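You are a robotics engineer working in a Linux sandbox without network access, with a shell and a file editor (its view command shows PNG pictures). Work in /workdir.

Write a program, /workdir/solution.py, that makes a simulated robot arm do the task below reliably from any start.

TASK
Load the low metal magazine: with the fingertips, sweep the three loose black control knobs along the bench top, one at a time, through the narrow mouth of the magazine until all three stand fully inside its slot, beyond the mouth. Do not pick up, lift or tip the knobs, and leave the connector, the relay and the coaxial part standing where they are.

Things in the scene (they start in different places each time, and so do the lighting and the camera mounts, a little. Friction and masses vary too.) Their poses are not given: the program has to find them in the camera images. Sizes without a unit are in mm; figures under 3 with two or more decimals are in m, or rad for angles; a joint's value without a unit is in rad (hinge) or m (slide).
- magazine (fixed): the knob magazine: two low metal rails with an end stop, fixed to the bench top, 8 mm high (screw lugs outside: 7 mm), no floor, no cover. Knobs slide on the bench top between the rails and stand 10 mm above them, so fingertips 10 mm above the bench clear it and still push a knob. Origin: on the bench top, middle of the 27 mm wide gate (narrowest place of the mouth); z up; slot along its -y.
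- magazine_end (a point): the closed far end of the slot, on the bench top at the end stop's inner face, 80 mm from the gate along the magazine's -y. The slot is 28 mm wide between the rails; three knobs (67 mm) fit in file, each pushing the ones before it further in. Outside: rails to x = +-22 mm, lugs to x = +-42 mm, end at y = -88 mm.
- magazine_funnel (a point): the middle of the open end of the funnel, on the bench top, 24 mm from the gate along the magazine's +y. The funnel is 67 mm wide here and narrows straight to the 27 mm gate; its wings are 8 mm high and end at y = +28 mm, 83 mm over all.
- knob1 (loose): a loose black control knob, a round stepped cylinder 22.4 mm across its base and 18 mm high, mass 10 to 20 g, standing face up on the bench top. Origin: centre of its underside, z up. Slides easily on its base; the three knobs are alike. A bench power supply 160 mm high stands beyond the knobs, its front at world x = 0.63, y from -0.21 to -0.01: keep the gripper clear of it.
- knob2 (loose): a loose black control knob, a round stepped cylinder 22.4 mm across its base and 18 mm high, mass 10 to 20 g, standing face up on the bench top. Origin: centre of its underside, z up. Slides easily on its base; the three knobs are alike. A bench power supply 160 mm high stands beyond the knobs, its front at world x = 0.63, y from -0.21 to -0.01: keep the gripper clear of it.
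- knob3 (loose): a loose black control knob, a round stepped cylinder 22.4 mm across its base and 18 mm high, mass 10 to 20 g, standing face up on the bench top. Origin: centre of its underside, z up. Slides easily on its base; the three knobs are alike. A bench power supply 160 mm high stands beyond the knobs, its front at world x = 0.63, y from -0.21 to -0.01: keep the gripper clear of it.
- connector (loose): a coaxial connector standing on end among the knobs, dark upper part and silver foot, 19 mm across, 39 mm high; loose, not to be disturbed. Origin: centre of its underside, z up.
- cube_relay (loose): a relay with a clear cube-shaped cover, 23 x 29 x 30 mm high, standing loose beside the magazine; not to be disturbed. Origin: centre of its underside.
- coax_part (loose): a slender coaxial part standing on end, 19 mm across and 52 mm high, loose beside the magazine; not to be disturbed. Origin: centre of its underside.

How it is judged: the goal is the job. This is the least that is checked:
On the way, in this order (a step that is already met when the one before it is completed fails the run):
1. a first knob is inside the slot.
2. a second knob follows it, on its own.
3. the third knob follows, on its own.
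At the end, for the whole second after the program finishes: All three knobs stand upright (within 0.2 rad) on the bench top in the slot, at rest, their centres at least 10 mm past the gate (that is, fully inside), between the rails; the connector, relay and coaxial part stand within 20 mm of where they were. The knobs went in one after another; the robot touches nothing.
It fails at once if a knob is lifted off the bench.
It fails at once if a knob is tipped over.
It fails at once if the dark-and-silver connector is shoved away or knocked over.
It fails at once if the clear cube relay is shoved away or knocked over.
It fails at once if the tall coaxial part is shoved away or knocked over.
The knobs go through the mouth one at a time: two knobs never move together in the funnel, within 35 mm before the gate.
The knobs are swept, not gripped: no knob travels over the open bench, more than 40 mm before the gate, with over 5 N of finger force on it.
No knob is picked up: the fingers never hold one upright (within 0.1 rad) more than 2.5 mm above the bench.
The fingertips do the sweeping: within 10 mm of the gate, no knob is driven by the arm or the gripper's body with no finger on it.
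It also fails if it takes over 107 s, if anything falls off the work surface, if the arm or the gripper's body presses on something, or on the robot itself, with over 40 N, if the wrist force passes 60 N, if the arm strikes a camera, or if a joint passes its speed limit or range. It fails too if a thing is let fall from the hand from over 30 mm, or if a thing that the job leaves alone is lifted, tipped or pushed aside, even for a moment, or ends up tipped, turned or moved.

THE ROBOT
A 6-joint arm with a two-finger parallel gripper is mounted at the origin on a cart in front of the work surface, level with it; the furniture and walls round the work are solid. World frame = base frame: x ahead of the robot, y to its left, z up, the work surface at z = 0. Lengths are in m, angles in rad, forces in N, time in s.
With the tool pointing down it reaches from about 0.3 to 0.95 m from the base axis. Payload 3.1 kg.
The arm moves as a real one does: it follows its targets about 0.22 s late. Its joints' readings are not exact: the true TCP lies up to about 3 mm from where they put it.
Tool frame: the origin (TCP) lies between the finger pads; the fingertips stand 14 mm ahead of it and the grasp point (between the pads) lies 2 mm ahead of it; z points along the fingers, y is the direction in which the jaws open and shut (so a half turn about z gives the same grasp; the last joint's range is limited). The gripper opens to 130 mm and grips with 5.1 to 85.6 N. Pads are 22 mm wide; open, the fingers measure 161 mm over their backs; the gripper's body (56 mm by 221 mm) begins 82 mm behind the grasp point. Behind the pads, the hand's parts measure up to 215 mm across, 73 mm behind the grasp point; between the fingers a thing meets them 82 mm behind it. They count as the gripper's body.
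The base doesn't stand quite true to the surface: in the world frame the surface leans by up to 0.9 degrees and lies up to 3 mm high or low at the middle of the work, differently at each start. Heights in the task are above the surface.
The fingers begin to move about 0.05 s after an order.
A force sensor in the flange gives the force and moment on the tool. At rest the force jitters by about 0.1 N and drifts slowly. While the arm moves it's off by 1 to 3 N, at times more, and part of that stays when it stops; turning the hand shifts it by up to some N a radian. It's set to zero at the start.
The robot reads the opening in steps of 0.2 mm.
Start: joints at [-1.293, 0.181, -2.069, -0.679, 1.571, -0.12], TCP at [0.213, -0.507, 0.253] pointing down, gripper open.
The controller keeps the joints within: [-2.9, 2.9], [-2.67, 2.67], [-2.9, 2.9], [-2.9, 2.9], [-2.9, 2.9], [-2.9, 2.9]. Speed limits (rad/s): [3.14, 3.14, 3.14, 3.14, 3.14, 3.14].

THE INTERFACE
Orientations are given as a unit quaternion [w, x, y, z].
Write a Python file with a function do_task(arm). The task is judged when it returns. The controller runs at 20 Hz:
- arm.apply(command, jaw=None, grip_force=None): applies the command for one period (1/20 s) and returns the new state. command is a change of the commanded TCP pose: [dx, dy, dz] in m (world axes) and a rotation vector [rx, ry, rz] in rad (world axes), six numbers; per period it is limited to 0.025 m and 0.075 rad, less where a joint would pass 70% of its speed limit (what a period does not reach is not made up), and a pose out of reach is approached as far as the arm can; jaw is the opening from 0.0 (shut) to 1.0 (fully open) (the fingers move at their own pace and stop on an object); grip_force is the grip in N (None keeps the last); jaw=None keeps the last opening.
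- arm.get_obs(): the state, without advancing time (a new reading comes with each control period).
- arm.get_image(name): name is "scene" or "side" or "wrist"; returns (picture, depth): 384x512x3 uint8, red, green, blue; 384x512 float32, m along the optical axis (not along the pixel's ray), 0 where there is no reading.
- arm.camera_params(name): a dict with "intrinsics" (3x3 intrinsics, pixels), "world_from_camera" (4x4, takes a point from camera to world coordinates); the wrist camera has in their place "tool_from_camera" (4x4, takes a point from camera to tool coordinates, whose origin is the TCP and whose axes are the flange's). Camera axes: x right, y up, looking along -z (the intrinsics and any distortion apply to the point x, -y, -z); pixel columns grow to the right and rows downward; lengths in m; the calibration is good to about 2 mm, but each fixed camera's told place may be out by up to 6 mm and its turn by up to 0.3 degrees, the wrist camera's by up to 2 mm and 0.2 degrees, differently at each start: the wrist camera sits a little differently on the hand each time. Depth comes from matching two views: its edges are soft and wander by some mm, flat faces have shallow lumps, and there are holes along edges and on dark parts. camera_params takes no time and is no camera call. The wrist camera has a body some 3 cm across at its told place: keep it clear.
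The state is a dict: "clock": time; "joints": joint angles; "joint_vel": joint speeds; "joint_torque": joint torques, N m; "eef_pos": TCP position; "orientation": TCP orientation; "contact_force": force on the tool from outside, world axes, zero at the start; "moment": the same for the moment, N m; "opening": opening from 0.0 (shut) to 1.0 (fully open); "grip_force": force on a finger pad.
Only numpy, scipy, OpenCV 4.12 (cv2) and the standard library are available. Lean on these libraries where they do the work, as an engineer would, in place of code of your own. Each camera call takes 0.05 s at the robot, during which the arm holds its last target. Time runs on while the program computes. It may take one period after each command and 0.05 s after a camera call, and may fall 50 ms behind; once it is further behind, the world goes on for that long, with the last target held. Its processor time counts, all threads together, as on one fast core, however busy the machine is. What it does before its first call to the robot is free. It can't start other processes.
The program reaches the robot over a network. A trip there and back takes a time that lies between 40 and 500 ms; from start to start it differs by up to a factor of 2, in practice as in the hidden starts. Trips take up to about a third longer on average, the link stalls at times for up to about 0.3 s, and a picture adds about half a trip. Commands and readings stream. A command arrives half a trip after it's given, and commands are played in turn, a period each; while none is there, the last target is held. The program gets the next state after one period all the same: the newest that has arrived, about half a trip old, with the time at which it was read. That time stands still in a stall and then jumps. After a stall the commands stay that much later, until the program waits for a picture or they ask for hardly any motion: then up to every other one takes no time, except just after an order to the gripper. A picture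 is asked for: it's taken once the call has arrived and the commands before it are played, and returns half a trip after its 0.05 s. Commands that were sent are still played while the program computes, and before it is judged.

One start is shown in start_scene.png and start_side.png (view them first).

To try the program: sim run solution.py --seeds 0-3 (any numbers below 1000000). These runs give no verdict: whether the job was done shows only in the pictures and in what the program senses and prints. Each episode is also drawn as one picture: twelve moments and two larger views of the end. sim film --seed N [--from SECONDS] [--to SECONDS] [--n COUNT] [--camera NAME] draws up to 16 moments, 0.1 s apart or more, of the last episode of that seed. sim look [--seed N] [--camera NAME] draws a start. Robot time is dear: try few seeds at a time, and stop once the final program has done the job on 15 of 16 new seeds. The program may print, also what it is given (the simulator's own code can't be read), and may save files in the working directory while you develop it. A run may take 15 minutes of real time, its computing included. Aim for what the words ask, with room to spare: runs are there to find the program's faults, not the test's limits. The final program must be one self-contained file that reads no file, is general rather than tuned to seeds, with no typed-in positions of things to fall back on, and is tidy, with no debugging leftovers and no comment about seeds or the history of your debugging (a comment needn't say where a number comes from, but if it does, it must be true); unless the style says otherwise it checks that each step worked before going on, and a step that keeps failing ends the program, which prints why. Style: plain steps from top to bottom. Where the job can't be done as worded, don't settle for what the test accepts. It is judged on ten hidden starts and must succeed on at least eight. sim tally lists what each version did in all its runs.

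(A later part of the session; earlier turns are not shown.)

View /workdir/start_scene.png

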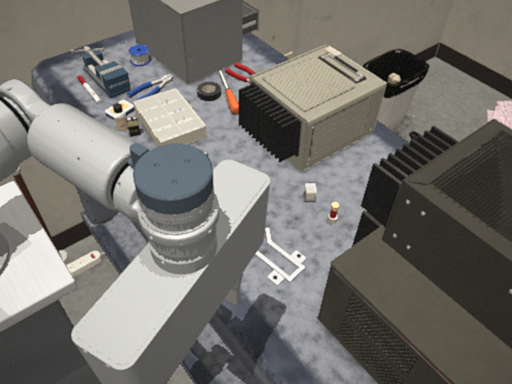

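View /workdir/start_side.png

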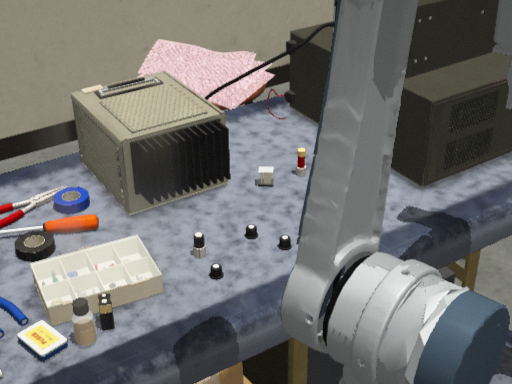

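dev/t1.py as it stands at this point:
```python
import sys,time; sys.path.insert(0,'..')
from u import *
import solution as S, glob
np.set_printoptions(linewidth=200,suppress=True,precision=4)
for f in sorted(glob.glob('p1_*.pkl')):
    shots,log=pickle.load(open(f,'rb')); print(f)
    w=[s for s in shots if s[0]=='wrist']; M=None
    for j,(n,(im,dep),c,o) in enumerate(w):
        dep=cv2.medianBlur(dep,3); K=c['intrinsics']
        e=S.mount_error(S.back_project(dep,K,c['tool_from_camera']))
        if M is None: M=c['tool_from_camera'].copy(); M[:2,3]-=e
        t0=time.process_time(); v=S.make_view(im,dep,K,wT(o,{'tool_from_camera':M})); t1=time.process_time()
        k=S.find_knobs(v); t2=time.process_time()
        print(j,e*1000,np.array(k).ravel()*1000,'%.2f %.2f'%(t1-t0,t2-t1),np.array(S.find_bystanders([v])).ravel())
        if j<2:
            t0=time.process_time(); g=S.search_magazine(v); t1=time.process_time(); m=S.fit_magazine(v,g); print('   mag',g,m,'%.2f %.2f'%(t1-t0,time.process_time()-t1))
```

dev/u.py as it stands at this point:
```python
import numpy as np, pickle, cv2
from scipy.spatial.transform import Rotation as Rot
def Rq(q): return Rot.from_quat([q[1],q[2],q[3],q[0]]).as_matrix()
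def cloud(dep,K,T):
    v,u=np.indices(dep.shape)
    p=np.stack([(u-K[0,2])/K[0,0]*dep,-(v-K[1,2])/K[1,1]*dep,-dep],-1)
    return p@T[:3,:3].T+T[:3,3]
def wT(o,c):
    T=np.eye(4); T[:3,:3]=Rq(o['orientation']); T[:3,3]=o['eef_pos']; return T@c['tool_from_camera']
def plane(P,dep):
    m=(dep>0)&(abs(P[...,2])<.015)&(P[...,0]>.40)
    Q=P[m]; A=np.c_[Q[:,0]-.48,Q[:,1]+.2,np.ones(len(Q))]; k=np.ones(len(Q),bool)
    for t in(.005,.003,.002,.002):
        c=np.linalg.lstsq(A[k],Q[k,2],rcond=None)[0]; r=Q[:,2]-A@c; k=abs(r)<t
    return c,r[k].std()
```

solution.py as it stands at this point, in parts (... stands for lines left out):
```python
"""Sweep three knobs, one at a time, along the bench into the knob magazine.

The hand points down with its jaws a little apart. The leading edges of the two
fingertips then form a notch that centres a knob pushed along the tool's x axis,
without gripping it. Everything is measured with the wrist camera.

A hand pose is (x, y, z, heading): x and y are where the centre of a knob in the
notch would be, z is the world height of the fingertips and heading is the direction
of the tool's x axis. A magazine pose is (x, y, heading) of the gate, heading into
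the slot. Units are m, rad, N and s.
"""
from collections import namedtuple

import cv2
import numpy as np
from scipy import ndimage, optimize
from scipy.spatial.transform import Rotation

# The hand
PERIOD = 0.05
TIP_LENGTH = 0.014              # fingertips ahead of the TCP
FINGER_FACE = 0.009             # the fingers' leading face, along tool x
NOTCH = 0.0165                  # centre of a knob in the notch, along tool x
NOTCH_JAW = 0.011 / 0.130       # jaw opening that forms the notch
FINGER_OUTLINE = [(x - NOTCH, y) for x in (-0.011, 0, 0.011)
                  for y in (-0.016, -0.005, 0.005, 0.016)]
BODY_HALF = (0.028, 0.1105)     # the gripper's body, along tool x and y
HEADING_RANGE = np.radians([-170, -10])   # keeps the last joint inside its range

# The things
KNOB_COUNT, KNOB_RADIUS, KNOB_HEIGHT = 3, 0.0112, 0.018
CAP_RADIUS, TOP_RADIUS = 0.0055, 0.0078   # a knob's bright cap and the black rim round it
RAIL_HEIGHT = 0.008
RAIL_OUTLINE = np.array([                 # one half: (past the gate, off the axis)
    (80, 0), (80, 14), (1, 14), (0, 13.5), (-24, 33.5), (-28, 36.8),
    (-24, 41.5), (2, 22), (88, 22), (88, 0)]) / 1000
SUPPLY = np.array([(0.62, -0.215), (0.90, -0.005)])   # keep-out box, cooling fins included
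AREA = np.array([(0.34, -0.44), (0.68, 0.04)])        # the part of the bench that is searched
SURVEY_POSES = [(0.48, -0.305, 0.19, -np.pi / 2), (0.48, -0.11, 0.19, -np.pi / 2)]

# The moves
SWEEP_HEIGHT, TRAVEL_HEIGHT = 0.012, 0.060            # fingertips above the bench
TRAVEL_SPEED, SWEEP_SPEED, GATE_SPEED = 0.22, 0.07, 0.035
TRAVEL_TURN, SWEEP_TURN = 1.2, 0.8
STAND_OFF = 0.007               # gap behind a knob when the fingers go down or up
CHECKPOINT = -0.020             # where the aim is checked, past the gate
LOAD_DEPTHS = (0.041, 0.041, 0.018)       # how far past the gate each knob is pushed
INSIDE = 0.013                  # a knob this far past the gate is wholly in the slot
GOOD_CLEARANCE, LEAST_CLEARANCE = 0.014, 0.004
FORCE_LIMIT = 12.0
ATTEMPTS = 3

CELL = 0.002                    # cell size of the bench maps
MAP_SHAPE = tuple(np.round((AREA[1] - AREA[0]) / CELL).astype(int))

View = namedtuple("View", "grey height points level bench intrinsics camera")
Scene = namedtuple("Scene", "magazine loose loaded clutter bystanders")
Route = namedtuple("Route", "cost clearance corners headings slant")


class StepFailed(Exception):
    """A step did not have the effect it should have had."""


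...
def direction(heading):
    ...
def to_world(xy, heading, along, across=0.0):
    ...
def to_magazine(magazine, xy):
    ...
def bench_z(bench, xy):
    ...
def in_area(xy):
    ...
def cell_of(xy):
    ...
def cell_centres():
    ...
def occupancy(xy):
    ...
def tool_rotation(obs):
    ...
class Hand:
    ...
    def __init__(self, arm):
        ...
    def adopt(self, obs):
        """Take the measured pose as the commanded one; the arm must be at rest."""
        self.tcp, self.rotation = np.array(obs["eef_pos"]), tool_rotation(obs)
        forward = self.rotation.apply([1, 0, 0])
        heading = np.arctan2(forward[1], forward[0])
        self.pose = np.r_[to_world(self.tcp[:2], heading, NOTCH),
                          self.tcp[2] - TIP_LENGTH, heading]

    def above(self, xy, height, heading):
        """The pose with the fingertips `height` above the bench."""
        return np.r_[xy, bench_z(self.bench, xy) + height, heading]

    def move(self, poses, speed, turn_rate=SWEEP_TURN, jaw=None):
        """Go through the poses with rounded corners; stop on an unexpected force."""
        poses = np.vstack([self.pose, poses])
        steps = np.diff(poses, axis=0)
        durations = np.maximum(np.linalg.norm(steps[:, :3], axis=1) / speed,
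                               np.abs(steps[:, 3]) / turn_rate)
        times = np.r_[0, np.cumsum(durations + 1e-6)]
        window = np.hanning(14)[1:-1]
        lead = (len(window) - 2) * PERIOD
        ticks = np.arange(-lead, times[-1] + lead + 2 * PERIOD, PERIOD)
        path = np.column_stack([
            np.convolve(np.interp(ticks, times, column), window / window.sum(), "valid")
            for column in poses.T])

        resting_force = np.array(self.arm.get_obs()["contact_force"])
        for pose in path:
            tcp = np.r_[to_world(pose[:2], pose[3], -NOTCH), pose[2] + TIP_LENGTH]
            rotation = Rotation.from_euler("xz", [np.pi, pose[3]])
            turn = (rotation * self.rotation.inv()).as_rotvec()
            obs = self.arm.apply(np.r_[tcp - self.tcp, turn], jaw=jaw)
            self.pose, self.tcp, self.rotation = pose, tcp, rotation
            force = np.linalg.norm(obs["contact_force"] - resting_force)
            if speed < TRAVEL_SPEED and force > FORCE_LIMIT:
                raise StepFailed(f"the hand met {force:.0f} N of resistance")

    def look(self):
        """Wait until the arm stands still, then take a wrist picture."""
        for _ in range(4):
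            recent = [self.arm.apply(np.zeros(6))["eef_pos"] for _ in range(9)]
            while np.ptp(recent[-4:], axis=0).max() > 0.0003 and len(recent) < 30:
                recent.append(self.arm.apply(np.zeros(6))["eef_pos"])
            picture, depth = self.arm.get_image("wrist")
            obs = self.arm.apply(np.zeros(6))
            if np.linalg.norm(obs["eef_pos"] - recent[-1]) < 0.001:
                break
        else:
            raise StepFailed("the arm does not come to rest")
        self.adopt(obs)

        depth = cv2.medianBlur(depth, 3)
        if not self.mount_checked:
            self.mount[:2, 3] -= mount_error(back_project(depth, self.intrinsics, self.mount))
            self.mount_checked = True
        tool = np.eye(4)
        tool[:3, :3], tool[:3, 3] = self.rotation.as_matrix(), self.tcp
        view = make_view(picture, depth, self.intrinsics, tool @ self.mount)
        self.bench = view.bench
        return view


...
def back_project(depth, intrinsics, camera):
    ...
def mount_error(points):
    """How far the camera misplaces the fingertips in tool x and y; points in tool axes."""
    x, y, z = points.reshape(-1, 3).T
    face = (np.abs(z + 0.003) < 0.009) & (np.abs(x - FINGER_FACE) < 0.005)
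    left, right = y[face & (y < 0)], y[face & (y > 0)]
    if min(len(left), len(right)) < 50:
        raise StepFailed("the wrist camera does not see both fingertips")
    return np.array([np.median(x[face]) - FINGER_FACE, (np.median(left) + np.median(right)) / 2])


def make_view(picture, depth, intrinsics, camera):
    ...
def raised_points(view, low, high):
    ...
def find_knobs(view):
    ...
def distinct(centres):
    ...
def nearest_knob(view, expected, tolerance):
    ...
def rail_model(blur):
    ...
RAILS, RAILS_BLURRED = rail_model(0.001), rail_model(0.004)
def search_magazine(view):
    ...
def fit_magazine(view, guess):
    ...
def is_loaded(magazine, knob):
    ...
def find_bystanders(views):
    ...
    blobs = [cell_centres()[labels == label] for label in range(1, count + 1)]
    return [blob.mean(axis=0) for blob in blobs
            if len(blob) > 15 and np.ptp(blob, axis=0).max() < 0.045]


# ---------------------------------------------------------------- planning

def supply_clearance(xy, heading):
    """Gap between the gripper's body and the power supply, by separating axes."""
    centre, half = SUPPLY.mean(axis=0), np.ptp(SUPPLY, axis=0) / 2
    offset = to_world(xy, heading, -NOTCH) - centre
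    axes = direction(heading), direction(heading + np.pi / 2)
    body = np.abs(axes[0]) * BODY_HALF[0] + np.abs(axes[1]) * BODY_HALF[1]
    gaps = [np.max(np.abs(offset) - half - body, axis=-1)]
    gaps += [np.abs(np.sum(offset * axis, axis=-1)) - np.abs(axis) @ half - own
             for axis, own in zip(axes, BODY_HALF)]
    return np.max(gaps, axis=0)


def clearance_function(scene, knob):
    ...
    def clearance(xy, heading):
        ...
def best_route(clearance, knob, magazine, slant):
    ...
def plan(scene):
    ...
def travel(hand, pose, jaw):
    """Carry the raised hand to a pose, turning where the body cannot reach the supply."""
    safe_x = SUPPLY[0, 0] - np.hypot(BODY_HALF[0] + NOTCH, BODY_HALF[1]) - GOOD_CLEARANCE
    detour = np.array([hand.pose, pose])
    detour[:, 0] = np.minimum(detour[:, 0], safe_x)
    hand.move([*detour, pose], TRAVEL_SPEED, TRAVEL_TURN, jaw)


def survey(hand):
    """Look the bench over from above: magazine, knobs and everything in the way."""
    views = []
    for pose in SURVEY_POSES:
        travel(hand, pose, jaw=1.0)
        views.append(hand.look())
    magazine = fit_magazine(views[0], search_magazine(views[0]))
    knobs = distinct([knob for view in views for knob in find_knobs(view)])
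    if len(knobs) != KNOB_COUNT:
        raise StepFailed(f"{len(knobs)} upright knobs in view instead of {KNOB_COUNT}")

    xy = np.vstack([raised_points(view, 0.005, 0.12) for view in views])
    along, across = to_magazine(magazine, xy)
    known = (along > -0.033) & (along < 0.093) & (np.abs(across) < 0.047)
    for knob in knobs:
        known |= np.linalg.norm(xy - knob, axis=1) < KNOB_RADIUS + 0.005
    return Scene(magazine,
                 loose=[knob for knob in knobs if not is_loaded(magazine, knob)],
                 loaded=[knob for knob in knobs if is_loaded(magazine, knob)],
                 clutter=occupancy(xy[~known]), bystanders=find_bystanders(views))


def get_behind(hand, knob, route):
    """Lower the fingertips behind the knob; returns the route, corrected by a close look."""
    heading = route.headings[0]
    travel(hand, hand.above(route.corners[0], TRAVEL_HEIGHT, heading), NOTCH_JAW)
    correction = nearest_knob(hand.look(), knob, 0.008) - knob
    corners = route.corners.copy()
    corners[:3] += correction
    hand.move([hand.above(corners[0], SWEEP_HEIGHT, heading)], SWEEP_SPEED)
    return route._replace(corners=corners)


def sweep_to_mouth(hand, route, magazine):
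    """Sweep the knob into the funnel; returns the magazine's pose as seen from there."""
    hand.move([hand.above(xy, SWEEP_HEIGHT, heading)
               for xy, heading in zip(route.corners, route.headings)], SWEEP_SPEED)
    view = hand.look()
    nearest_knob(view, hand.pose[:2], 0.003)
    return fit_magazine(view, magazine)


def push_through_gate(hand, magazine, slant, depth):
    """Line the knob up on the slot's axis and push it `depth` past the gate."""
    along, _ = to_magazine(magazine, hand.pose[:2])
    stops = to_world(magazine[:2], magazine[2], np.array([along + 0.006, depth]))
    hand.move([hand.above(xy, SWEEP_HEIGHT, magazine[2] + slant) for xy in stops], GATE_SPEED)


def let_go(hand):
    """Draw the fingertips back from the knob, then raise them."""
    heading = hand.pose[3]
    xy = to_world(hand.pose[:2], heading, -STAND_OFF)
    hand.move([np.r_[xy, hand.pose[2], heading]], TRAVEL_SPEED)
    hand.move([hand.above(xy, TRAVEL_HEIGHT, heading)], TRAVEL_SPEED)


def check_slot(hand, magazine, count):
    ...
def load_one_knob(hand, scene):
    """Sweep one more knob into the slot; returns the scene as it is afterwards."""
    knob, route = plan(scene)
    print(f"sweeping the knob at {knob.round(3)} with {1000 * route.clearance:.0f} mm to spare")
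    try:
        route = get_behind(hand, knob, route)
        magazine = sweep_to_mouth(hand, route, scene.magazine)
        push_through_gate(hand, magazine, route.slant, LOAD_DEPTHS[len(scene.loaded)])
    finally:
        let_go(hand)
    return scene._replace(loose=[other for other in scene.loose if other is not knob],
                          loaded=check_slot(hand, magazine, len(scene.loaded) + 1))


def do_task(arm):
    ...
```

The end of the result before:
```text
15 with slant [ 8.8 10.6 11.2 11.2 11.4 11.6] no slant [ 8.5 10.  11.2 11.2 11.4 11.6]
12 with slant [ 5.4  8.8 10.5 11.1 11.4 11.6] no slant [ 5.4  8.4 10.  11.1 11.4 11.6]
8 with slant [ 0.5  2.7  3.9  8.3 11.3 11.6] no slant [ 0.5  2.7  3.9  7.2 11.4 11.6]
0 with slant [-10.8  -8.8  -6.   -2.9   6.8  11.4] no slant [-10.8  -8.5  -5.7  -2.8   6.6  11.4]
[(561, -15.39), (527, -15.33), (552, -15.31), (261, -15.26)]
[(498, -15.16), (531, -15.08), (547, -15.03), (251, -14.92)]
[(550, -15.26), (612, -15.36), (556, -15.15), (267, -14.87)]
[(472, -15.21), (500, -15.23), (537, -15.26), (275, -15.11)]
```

```bash
cd /workdir; python3 - <<'E'
s=open('solution.py').read()
def rep(a,b):
    global s
    assert s.count(a)==1,(s.count(a),a); s=s.replace(a,b)
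rep('''A hand pose is (x, y, z, heading): x and y are where the centre of a knob in the
notch would be, z is the world height of the fingertips and heading is the direction
of the tool's x axis. A magazine pose is (x, y, heading) of the gate, heading into
the slot. Units are m, rad, N and s.''','''A hand pose is (x, y, z, heading, lean): x and y are where the centre of a knob in
the notch would be, z is the world height of the fingertips, heading is the direction
of the tool's x axis, and lean is a roll about that axis which takes the gripper's wide
body away from the power supply. A magazine pose is (x, y, heading) of the gate,
heading into the slot. Units are m, rad, N and s.''')
rep('''NOTCH = 0.0165 ''','''PAD_LEDGE = -0.0152             # the pads' upper edge, along tool z
NOTCH = 0.0165 ''')
rep('''FINGER_OUTLINE = [(x - NOTCH, y) for x in (-0.011, 0, 0.011)
                  for y in (-0.016, -0.005, 0.005, 0.016)]
BODY_HALF = (0.028, 0.1105)     # the gripper's body, along tool x and y
''','''FINGERS_HALF = (0.011, 0.016)   # both fingertips together, along tool x and y
FINGERS_STRAIGHT = 0.030        # length over which they keep that size
BODY_HALF = (0.028, 0.1105)     # the gripper's body, along tool x and y
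BODY_BEHIND_TIPS = 0.094
''')
rep('''SURVEY_POSES = [(0.48, -0.305, 0.19, -np.pi / 2), (0.48, -0.11, 0.19, -np.pi / 2)]''',
'''SURVEY_POSES = [(0.48, -0.305, 0.19, -np.pi / 2, 0), (0.48, -0.11, 0.19, -np.pi / 2, 0)]''')
rep('''SWEEP_HEIGHT, TRAVEL_HEIGHT = 0.012, 0.060            # fingertips above the bench
''','''TRAVEL_HEIGHT = 0.060           # fingertips above the bench
SWEEP_HEIGHTS = {0.0: 0.0115, 0.1: 0.0122, 0.21: 0.0130}   # the same, for each lean in use
''')
rep('''"cost clearance corners headings slant"''','''"cost clearance corners headings lean"''')
rep('''        forward = self.rotation.apply([1, 0, 0])
        heading = np.arctan2(forward[1], forward[0])
        self.pose = np.r_[to_world(self.tcp[:2], heading, NOTCH),
                          self.tcp[2] - TIP_LENGTH, heading]

    def above(self, xy, height, heading):
        """The pose with the fingertips `height` above the bench."""
        return np.r_[xy, bench_z(self.bench, xy) + height, heading]
''','''        axes = self.rotation.as_matrix()
        self.pose = np.r_[self.tcp + axes @ [NOTCH, 0, TIP_LENGTH],
                          np.arctan2(axes[1, 0], axes[0, 0]), -np.arcsin(axes[2, 1])]

    def above(self, xy, height, heading, lean):
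        """The pose with the fingertips `height` above the bench."""
        return np.r_[xy, bench_z(self.bench, xy) + height, heading, lean]

    def sweeping(self, xy, heading, lean):
        """The pose with the fingertips above the rails but below the knobs' tops."""
        return self.above(xy, SWEEP_HEIGHTS[lean], heading, lean)
''')
rep("np.abs(steps[:, 3]) / turn_rate)","np.linalg.norm(steps[:, 3:], axis=1) / turn_rate)")
rep('''            tcp = np.r_[to_world(pose[:2], pose[3], -NOTCH), pose[2] + TIP_LENGTH]
            rotation = Rotation.from_euler("xz", [np.pi, pose[3]])
''','''            rotation = Rotation.from_euler("xz", [np.pi + pose[4], pose[3]])
            tcp = pose[:3] - rotation.apply([NOTCH, 0, TIP_LENGTH])
''')
rep("self.mount[:2, 3] -=","self.mount[:3, 3] -=")
rep('''misplaces the fingertips in tool x and y; points in tool axes."""''','''misplaces the fingertips, from its points in tool axes."""''')
rep('''    return np.array([np.median(x[face]) - FINGER_FACE, (np.median(left) + np.median(right)) / 2])
''','''    middle = (left.mean() + right.mean()) / 2
    pad = np.percentile(np.abs(y[face] - middle), 5)
    ledge = ((np.abs(x) < 0.006) & (np.abs(np.abs(y - middle) - pad - 0.002) < 0.0008)
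             & (np.abs(z - PAD_LEDGE) < 0.005))
    if ledge.sum() < 50:
        raise StepFailed("the wrist camera does not see the finger pads")
    return np.array([np.median(x[face]) - FINGER_FACE, middle, np.median(z[ledge]) - PAD_LEDGE])
''')
a=s.index('def supply_clearance'); b=s.index('def survey(')
s=s[:a]+'''def supply_clearance(xy, heading, lean):
    """Gap between the gripper's body and the power supply, by separating axes."""
    centre, half = SUPPLY.mean(axis=0), np.ptp(SUPPLY, axis=0) / 2
    offset = to_world(xy, heading, -NOTCH) - centre
    axes = direction(heading), direction(heading + np.pi / 2)
    extents = BODY_HALF[0], BODY_HALF[1] * np.cos(lean) - BODY_BEHIND_TIPS * np.sin(lean)
    body = np.abs(axes[0]) * extents[0] + np.abs(axes[1]) * extents[1]
    gaps = [np.max(np.abs(offset) - half - body, axis=-1)]
    gaps += [np.abs(np.sum(offset * axis, axis=-1)) - np.abs(axis) @ half - extent
             for axis, extent in zip(axes, extents)]
    return np.max(gaps, axis=0)


def clearance_function(scene, knob):
    """A function of (xy, heading, lean): the least gap round the knob, fingers and body."""
    cells = cell_centres()
    to_things = ndimage.distance_transform_edt(~scene.clutter) * CELL - 0.002
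    for other in scene.loose:
        if other is not knob:
            to_things = np.minimum(to_things, np.linalg.norm(cells - other, axis=-1) - KNOB_RADIUS)
    rails = RAILS(*to_magazine(scene.magazine, cells)) > 0.5
    to_rails = ndimage.distance_transform_edt(~rails) * CELL + 0.003   # these may be passed closer
    to_anything = np.minimum(to_things, to_rails)

    def clearance(xy, heading, lean):
        gap = np.minimum(to_anything[cell_of(xy)] - KNOB_RADIUS,
                         supply_clearance(xy, heading, lean))
        ahead, left = direction(heading), direction(heading + np.pi / 2)
        overhang = FINGERS_STRAIGHT * np.sin(lean)
        for along in np.linspace(-FINGERS_HALF[0], FINGERS_HALF[0], 3) - NOTCH:
            for across in np.linspace(-FINGERS_HALF[1] - overhang, FINGERS_HALF[1], 4):
                gap = np.minimum(gap, to_things[cell_of(xy + along * ahead + across * left)])
        return np.where((heading >= HEADING_RANGE[0]) & (heading <= HEADING_RANGE[1]), gap, -1.0)
    return clearance


def best_route(clearance, knob, magazine, lean):
    """The best way from the knob, by one free corner, onto the slot's axis and along it.

    The hand turns about the knob at each corner.
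    """
    first, length, run_in = (grid.ravel() for grid in np.meshgrid(
        np.arange(*HEADING_RANGE, 0.1),
        [0.015, 0.022, 0.03, 0.038, 0.046, 0.056, 0.07, 0.09, 0.12, 0.16],
        [0, 0.01, 0.025, 0.045]))
    corner = to_world(knob, first, length)
    on_axis = to_world(magazine[:2], magazine[2], CHECKPOINT - run_in)
    checkpoint = to_world(magazine[:2], magazine[2], CHECKPOINT)
    leg = on_axis - corner
    second = np.arctan2(leg[:, 1], leg[:, 0])
    xy = np.stack(np.broadcast_arrays(to_world(knob, first, -STAND_OFF), corner, corner,
                                      on_axis, on_axis, checkpoint))
    heading = np.stack(np.broadcast_arrays(first, first, second, second, magazine[2], magazine[2]))

    gap = np.full(len(first), np.inf)
    for stage, samples in enumerate((12, 7, 20, 5, 3)):
        gaps = clearance(np.linspace(xy[stage], xy[stage + 1], samples),
                         np.linspace(heading[stage], heading[stage + 1], samples), lean)
        gap = np.minimum(gap, gaps.min(axis=0))

    # The cost is the time taken, plus penalties for tight gaps, a short run-in and leaning.
    cost = (np.linalg.norm(np.diff(xy, axis=0), axis=-1).sum(axis=0) / SWEEP_SPEED
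            + np.abs(np.diff(heading, axis=0)).sum(axis=0) / SWEEP_TURN
            + 1000 * np.maximum(0, GOOD_CLEARANCE - gap)
            + 40 * np.maximum(0, 0.025 - run_in) + 15 * lean)
    best = cost.argmin()
    return Route(cost[best], gap[best], xy[:, best], heading[:, best], lean)


def straight_route(knob, magazine):
    """The route for a knob that already stands lined up in the mouth, or else None."""
    along, across = to_magazine(magazine, knob)
    if along > CHECKPOINT - 0.015 and abs(across) < 0.004:
        xy = to_world(knob, magazine[2], np.array([-STAND_OFF, 0]))
        for lean in SWEEP_HEIGHTS:
            gap = supply_clearance(xy[0], magazine[2], lean)
            if gap > 2 * LEAST_CLEARANCE:
                return Route(0, gap, xy, np.full(2, magazine[2]), lean)
    return None


def plan(scene):
    """Choose the next knob and its route, leaning no more than is useful."""
    for knob in scene.loose:
        if route := straight_route(knob, scene.magazine):
            return knob, route
    clearances = [clearance_function(scene, knob) for knob in scene.loose]
    options = []
    for lean in SWEEP_HEIGHTS:
        options += [(knob, best_route(clearance, knob, scene.magazine, lean))
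                    for knob, clearance in zip(scene.loose, clearances)]
        knob, route = min(options, key=lambda option: option[1].cost)
        if route.clearance > GOOD_CLEARANCE - CELL:
            break
    if route.clearance < LEAST_CLEARANCE:
        raise StepFailed("no knob has a clear route to the magazine")
    return knob, route


# ---------------------------------------------------------------- the steps

def travel(hand, pose, jaw):
    """Carry the raised hand to a pose, turning where the body cannot reach the supply."""
    safe_x = SUPPLY[0, 0] - np.hypot(BODY_HALF[0] + NOTCH, BODY_HALF[1]) - GOOD_CLEARANCE
    detour = np.array([hand.pose, pose])
    detour[:, 0] = np.minimum(detour[:, 0], safe_x)
    hand.move([*detour, pose], TRAVEL_SPEED, TRAVEL_TURN, jaw)


'''+s[b:]
rep("hand.above(route.corners[0], TRAVEL_HEIGHT, heading)","hand.above(route.corners[0], TRAVEL_HEIGHT, heading, route.lean)")
rep("hand.above(corners[0], SWEEP_HEIGHT, heading)","hand.sweeping(corners[0], heading, route.lean)")
rep("hand.above(xy, SWEEP_HEIGHT, heading)\n","hand.sweeping(xy, heading, route.lean)\n")
rep("def push_through_gate(hand, magazine, slant, depth)","def push_through_gate(hand, magazine, lean, depth)")
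rep("hand.above(xy, SWEEP_HEIGHT, magazine[2] + slant)","hand.sweeping(xy, magazine[2], lean)")
rep('''    heading = hand.pose[3]
    xy = to_world(hand.pose[:2], heading, -STAND_OFF)
    hand.move([np.r_[xy, hand.pose[2], heading]], TRAVEL_SPEED)
    hand.move([hand.above(xy, TRAVEL_HEIGHT, heading)], TRAVEL_SPEED)''','''    z, heading, lean = hand.pose[2:]
    xy = to_world(hand.pose[:2], heading, -STAND_OFF)
    hand.move([np.r_[xy, z, heading, lean]], TRAVEL_SPEED)
    hand.move([hand.above(xy, TRAVEL_HEIGHT, heading, lean)], TRAVEL_SPEED)''')
rep("route.slant, LOAD","route.lean, LOAD")
open('solution.py','w').write(s)
E
cat > dev/wrap.txt <<'E'

# ---- development recorder
import pickle, time
_real_task=do_task; _fit=fit_magazine; _near=nearest_knob; _plan=plan; _me=mount_error
_R={'log':[],'shots':[]}
class _Rec:
    def __init__(s,a): s.a=a
    def __getattr__(s,n): return getattr(s.a,n)
    def apply(s,c,**k):
        o=s.a.apply(c,**k); _R['log'].append((np.array(c),o,_R['hand'].pose.copy(),_R['hand'].bench.copy())); return o
    def get_image(s,n):
        r=s.a.get_image(n); _R['shots'].append((n,r,s.a.camera_params(n),s.a.get_obs())); return r
_init=Hand.__init__
def _i(s,a): _R['hand']=s; _init(s,a)
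Hand.__init__=_i
def _t(): return 't=%.1f'%_R['hand'].arm.get_obs()['clock']
def mount_error(p): e=_me(p); print('   mount',(e*1000).round(2)); return e
def fit_magazine(v,g):
    m=_fit(v,g); print('  ',_t(),'mag',(m*[1000,1000,57.3]).round(1),'notch in mag',(np.array(to_magazine(m,_R['hand'].pose[:2]))*1000).round(1),'knobs',[(np.array(to_magazine(m,k))*1000).round(1).tolist() for k in find_knobs(v)]); return m
def nearest_knob(v,e,t):
    p=_R['hand'].pose; ks=find_knobs(v)
    if ks:
        k=min(ks,key=lambda k:np.linalg.norm(k-e))
        print('  ',_t(),'knob rel notch',(np.array(to_magazine(p[[0,1,3]],k))*1000).round(1),'tip h %.1f'%(1000*(p[2]-bench_z(v.bench,p[:2]))))
    return _near(v,e,t)
def plan(sc):
    k,r=_plan(sc); print('  ',_t(),'lean',r.lean,(r.corners[[0,1,-2]]*1000).round().tolist(),np.degrees(r.headings[[0,-3 if len(r.headings)>2 else 0,-1]]).round()); return k,r
def do_task(arm):
    try: _real_task(_Rec(arm))
    finally:
        _R['mount']=_R.pop('hand').mount; f='/workdir/dev/r_%d.pkl'%(time.time()*1000); pickle.dump(_R,open(f,'wb')); print(f)
E
cat > dev/go.sh <<'E'
#!/bin/bash
cd /workdir; cat solution.py dev/wrap.txt > dev/run.py; echo -e "$2" >> dev/run.py; sim run dev/run.py --seeds $1
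E
chmod +x dev/go.sh; cd dev; sed -i 's/M\[:2,3\]/M[:3,3]/' t1.py; python3 t1.py | grep -v mag | cut -c1-90; ./go.sh 0
```

```text
p1_1799220858617.pkl
0 [ 0.5412 -0.507  -0.1872] [ 519.  -185.   432.5 -169.5  440.   -51.5] 0.01 0.06 [ 0.5051
1 [ 0.5538 -0.4464 -0.1726] [] 0.01 0.06 [ 0.6332 -0.2647  0.6365 -0.3563]
2 [ 0.6083 -0.4642 -0.1331] [ 521.5 -183.   434.5 -167.5  442.5  -50. ] 0.01 0.06 [ 0.5061
3 [ 1.0496 -0.5902 -0.3827] [ 521.  -183.5  434.  -168. ] 0.01 0.06 []
p1_1799220858689.pkl
0 [-0.1096 -1.6614  0.2557] [ 514.  -188.5  438.5 -169.5  438.   -41. ] 0.01 0.06 [ 0.502 
1 [ 0.023  -1.8871  0.3954] [] 0.01 0.06 [ 0.6302 -0.353   0.6361 -0.2619]
2 [-0.1564 -2.083   0.3554] [ 516.5 -187.   440.5 -167.5  440.5  -39. ] 0.01 0.06 [ 0.5024
3 [ 0.281  -1.9996  0.0638] [ 516.  -187.   440.  -167.5] 0.01 0.06 []
p1_1799220858736.pkl
0 [-0.5017 -0.1233  0.2163] [ 505.5 -159.   445.5 -155.5  526.   -48. ] 0.01 0.05 [ 0.4422
1 [-0.5694 -0.1933  0.1486] [] 0.01 0.05 [ 0.6423 -0.2653]
2 [-0.4246 -0.2147  0.253 ] [ 507.  -156.   447.  -152.5  527.5  -45. ] 0.01 0.06 [ 0.4429
3 [-0.1481 -0.4346 -0.123 ] [ 507.  -156.   447.  -152.5] 0.01 0.05 []
p1_1799220859187.pkl
0 [-0.3084  0.3145 -0.0978] [ 450.5 -145.   513.5 -143.5  522.5  -53. ] 0.01 0.05 [ 0.4521
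1 [-0.2762  0.0865 -0.0246] [] 0.01 0.06 [ 0.6288 -0.3478  0.6273 -0.2489]
2 [-0.3853  0.0832 -0.0508] [ 453.  -143.5  516.  -142.   525.   -51.5] 0.01 0.06 [ 0.454 
3 [-0.0059 -0.0462 -0.0255] [ 452.5 -143.5  515.5 -142. ] 0.01 0.06 [ 0.4537 -0.079 ]
seed 0: ran (87.56 s, 3.82 s of it while the program computed)
  peaks (forces smoothed over 0.04 s; joint_speed as a share of its limit): {'wrist_N': 9.87, 'joint_speed': 0.46}
  printed:
       mount [-0.43  0.27  0.07]
       t=6.1 mag [ 512.3 -303.5 -106.3] notch in mag [-176.7  -85.1] knobs []
       t=6.4 lean 0.1 [[451.0, -137.0], [459.0, -157.0], [518.0, -284.0]] [ -67.  -65. -106.]
    sweeping the knob at [ 0.454 -0.144] with 14 mm to spare
       t=9.0 knob rel notch [ 6.3 -1.8] tip h 60.4
       t=15.3 knob rel notch [4.3 2.3] tip h 12.9
    attempt 1 failed: no upright knob within 3 mm of [ 0.518 -0.284]
       t=21.8 mag [ 512.3 -303.2 -106.4] notch in mag [-176.2  -85.5] knobs [[-14.6, 2.7]]
       t=22.1 lean 0.0 [[521.0, -283.0], [519.0, -290.0], [521.0, -283.0]] [-106. -106. -106.]
    sweeping the knob at [ 0.519 -0.29 ] with 49 mm to spare
       t=25.6 knob rel notch [ 6.1 -0.3] tip h 61.4
       t=28.9 knob rel notch [2.1 0.1] tip h 11.7
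       t=29.1 mag [ 512.  -302.  -106.3] notch in mag [-14.4   3.1] knobs [[-12.3, 3.1]]
       t=33.9 mag [ 511.9 -302.8 -106.3] notch in mag [33.1 -0.1] knobs [[41.7, 0.4]]
    1 in the slot, [42] mm past the gate
       t=34.1 lean 0.1 [[523.0, -139.0], [489.0, -153.0], [518.0, -284.0]] [-159.  -77. -106.]
    sweeping the knob at [ 0.516 -0.142] with 14 mm to spare
       t=37.1 knob rel notch [7.3 0.9] tip h 59.2
       t=44.9 knob rel notch [3.6 0.1] tip h 13.4
    attempt 2 failed: no upright knob within 3 mm of [ 0.518 -0.284]
       t=51.8 mag [ 512.3 -303.2 -106.4] notch in mag [-176.2  -85.3] knobs [[42.0, 0.1], [-15.1, 1.0]]
       t=52.0 lean 0.0 [[519.0, -282.0], [518.0, -289.0], [519.0, -282.0]] [-106. -106. -106.]
    sweeping the knob at [ 0.518 -0.289] with 48 mm to spare
       t=54.9 knob rel notch [ 6.9 -0.2] tip h 61.4
       t=57.9 knob rel notch [2.2 0.3] tip h 11.7
       t=58.0 mag [ 512.  -302.1 -106.2] notch in mag [-14.3   1.5] knobs [[42.7, -0.0], [-12.0, 1.7]]
       t=62.8 mag [ 512.  -302.8 -106.5] notch in mag [33.3 -0.1] knobs [[64.8, 0.4], [42.3, 0.5]]
    2 in the slot, [42, 65] mm past the gate
       t=63.0 lean 0.21 [[532.0, -49.0], [505.0, -60.0], [521.0, -274.0]] [-159.  -86. -106.]
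    sweeping the knob at [ 0.526 -0.052] with 14 mm to spare
       t=67.0 knob rel notch [6.5 0.2] tip h 58.7
       t=75.8 knob rel notch [0.7 1. ] tip h 15.3
       t=76.0 mag [ 511.9 -302.1 -106.2] notch in mag [-19.    1.1] knobs [[42.6, -0.0], [-18.4, 2.1]]
       t=80.3 mag [ 512.1 -303.  -106.3] notch in mag [10.1 -1. ] knobs [[66.0, 0.4], [43.4, -0.5], [21.2, -1.2]]
    3 in the slot, [21, 43, 66] mm past the gate
       t=85.9 mag [ 512.3 -303.3 -106.3] notch in mag [-176.5  -85.1] knobs [[65.7, 0.1], [43.6, -0.6], [20.9, -1.5]]
    magazine loaded; the 3 other parts were seen to shift by [0.6 0.1 0.6] mm
    /workdir/dev/r_1799221558933.pkl
seed 0 drawn, picture: /workdir/pics/film_6_0.png
1 run
```

```bash
cd /workdir/dev; cat > plot.py <<'E'
import sys; sys.path.insert(0,'..')
from u import *
import solution as S, glob
f=sys.argv[1] if len(sys.argv)>1 else sorted(glob.glob('r_*.pkl'))[-1]
R=pickle.load(open(f,'rb')); log=R['log']
t=np.array([l[1]['clock'] for l in log]); Rm=np.array([Rq(l[1]['orientation']) for l in log])
P=np.array([l[1]['eef_pos'] for l in log])+Rm@[S.NOTCH,0,.014]; C=np.array([l[2] for l in log]); B=np.array([l[3] for l in log])
F=np.array([l[1]['contact_force'] for l in log])
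h=(P[:,2]-(P[:,:2]*B[:,:2]).sum(1)-B[:,2])*1000; hc=(C[:,2]-(C[:,:2]*B[:,:2]).sum(1)-B[:,2])*1000
dev=[]
for i in range(len(t)):
    seg=C[max(0,i-30):i+1,:2]
    if len(seg)<2: dev.append(0); continue
    a=seg[:-1];d=np.diff(seg,axis=0); s=np.clip(((P[i,:2]-a)*d).sum(1)/((d*d).sum(1)+1e-14),0,1); dev.append(np.linalg.norm(a+s[:,None]*d-P[i,:2],axis=1).min()*1000)
W=2000;im=np.full((1000,W,3),255,np.uint8)
def pl(k,ys,lo,hi,name,st):
    for g in np.arange(np.ceil(lo/st)*st,hi,st):
        y=int(250*(k+1-(g-lo)/(hi-lo))); cv2.line(im,(0,y),(W,y),(225,)*3); cv2.putText(im,'%g'%g,(0,y),0,.4,(0,0,0))
    for y,c in zip(ys,[(0,0,255),(0,150,0),(255,0,0)]):
        cv2.polylines(im,[np.c_[t/t[-1]*W,250*(k+1-(np.clip(y,lo,hi)-lo)/(hi-lo))].astype(np.int32)],False,c)
    cv2.putText(im,name,(40,250*k+15),0,.5,(0,0,0))
for x in range(0,int(t[-1]),5): cv2.line(im,(int(x/t[-1]*W),0),(int(x/t[-1]*W),1000),(225,)*3); cv2.putText(im,str(x),(int(x/t[-1]*W),995),0,.4,(0,0,0))
pl(0,[h,hc],6,20,'tip height',2); pl(1,F.T,-12,12,'force',4); pl(2,[np.array(dev)],0,6,'path dev',1); pl(3,[(P[:,0]-.48)*1000,(P[:,1]+.2)*500,np.degrees(np.arctan2(Rm[:,1,0],Rm[:,0,0]))+90],-90,90,'x,y/2,head',30)
cv2.imwrite('a.png',im)
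sh=[s[1][0] for s in R['shots']]; sh+=[sh[0]*0]*(-len(sh)%5)
cv2.imwrite('b.png',np.vstack([np.hstack([x[:310,56:456] for x in sh[i:i+5]]) for i in range(0,len(sh),5)])[...,::-1])
for s in R['shots']: pass
print(np.unique(B,axis=0,return_index=True)[1].size)
idx=np.r_[0,np.nonzero(np.abs(np.diff(B,axis=0)).sum(1))[0]+1]
for i in idx: print('%.1f'%t[i],C[i].round(3),(B[i,:2]*1000).round(1),'z at gate %.2f here %.2f'%(1000*S.bench_z(B[i],np.array([.5,-.28])),1000*S.bench_z(B[i],C[i,:2])))
E
python3 plot.py
```

View /workdir/dev/a.png

View /workdir/dev/b.png

```text
21
0.0 [ 2.190e-01 -5.220e-01  2.360e-01 -1.173e+00 -1.000e-03] [0. 0.] z at gate 0.00 here 0.00
3.3 [ 4.800e-01 -3.060e-01  1.930e-01 -1.571e+00  1.000e-03] [2.1 3.7] z at gate 2.49 here 2.35
6.5 [ 0.48  -0.11   0.19  -1.571 -0.   ] [3.5 4.3] z at gate 3.43 here 4.09
9.2 [ 0.451 -0.137  0.064 -1.167  0.1  ] [2.  5.4] z at gate 2.76 here 3.44
15.4 [ 0.518 -0.284  0.015 -1.855  0.1  ] [2.8 2.8] z at gate 2.02 here 2.06
19.3 [ 0.48  -0.305  0.19  -1.57   0.   ] [2.2 3.8] z at gate 2.57 here 2.43
22.1 [ 0.48  -0.11   0.19  -1.571  0.   ] [3.5 4.2] z at gate 3.44 here 4.08
25.7 [ 0.521 -0.283  0.064 -1.857  0.   ] [2.6 2.6] z at gate 2.09 here 2.14
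29.1 [ 0.519 -0.289  0.014 -1.857  0.   ] [2.9 3.1] z at gate 1.95 here 1.97
34.2 [ 0.502 -0.335  0.062 -1.855 -0.   ] [2.2 3.3] z at gate 1.97 here 1.79
37.2 [ 0.523 -0.139  0.063 -2.767  0.1  ] [2.3 0.5] z at gate 3.23 here 3.35
45.0 [ 0.518 -0.284  0.015 -1.857  0.1  ] [2.9 2.8] z at gate 2.01 here 2.05
49.0 [ 0.48  -0.305  0.19  -1.57   0.   ] [2.2 3.7] z at gate 2.54 here 2.41
52.1 [ 0.48  -0.11   0.19  -1.571  0.   ] [3.5 4. ] z at gate 3.49 here 4.09
55.0 [ 0.52  -0.282  0.064 -1.856  0.   ] [2.4 2.5] z at gate 2.11 here 2.15
58.1 [ 0.517 -0.289  0.014 -1.857  0.   ] [2.8 3.2] z at gate 1.95 here 1.97
63.0 [ 0.502 -0.335  0.062 -1.854 -0.   ] [2.2 3.3] z at gate 1.98 here 1.81
67.2 [ 0.532 -0.049  0.063 -2.767  0.21 ] [2.5 0.7] z at gate 3.91 here 4.15
76.1 [ 0.518 -0.284  0.017 -1.856  0.211] [2.4 2.6] z at gate 1.96 here 1.99
80.5 [ 0.508 -0.312  0.061 -1.854  0.209] [2.8 2.4] z at gate 2.15 here 2.10
83.1 [ 0.48  -0.305  0.19  -1.571  0.   ] [2.2 3.6] z at gate 2.55 here 2.41
```

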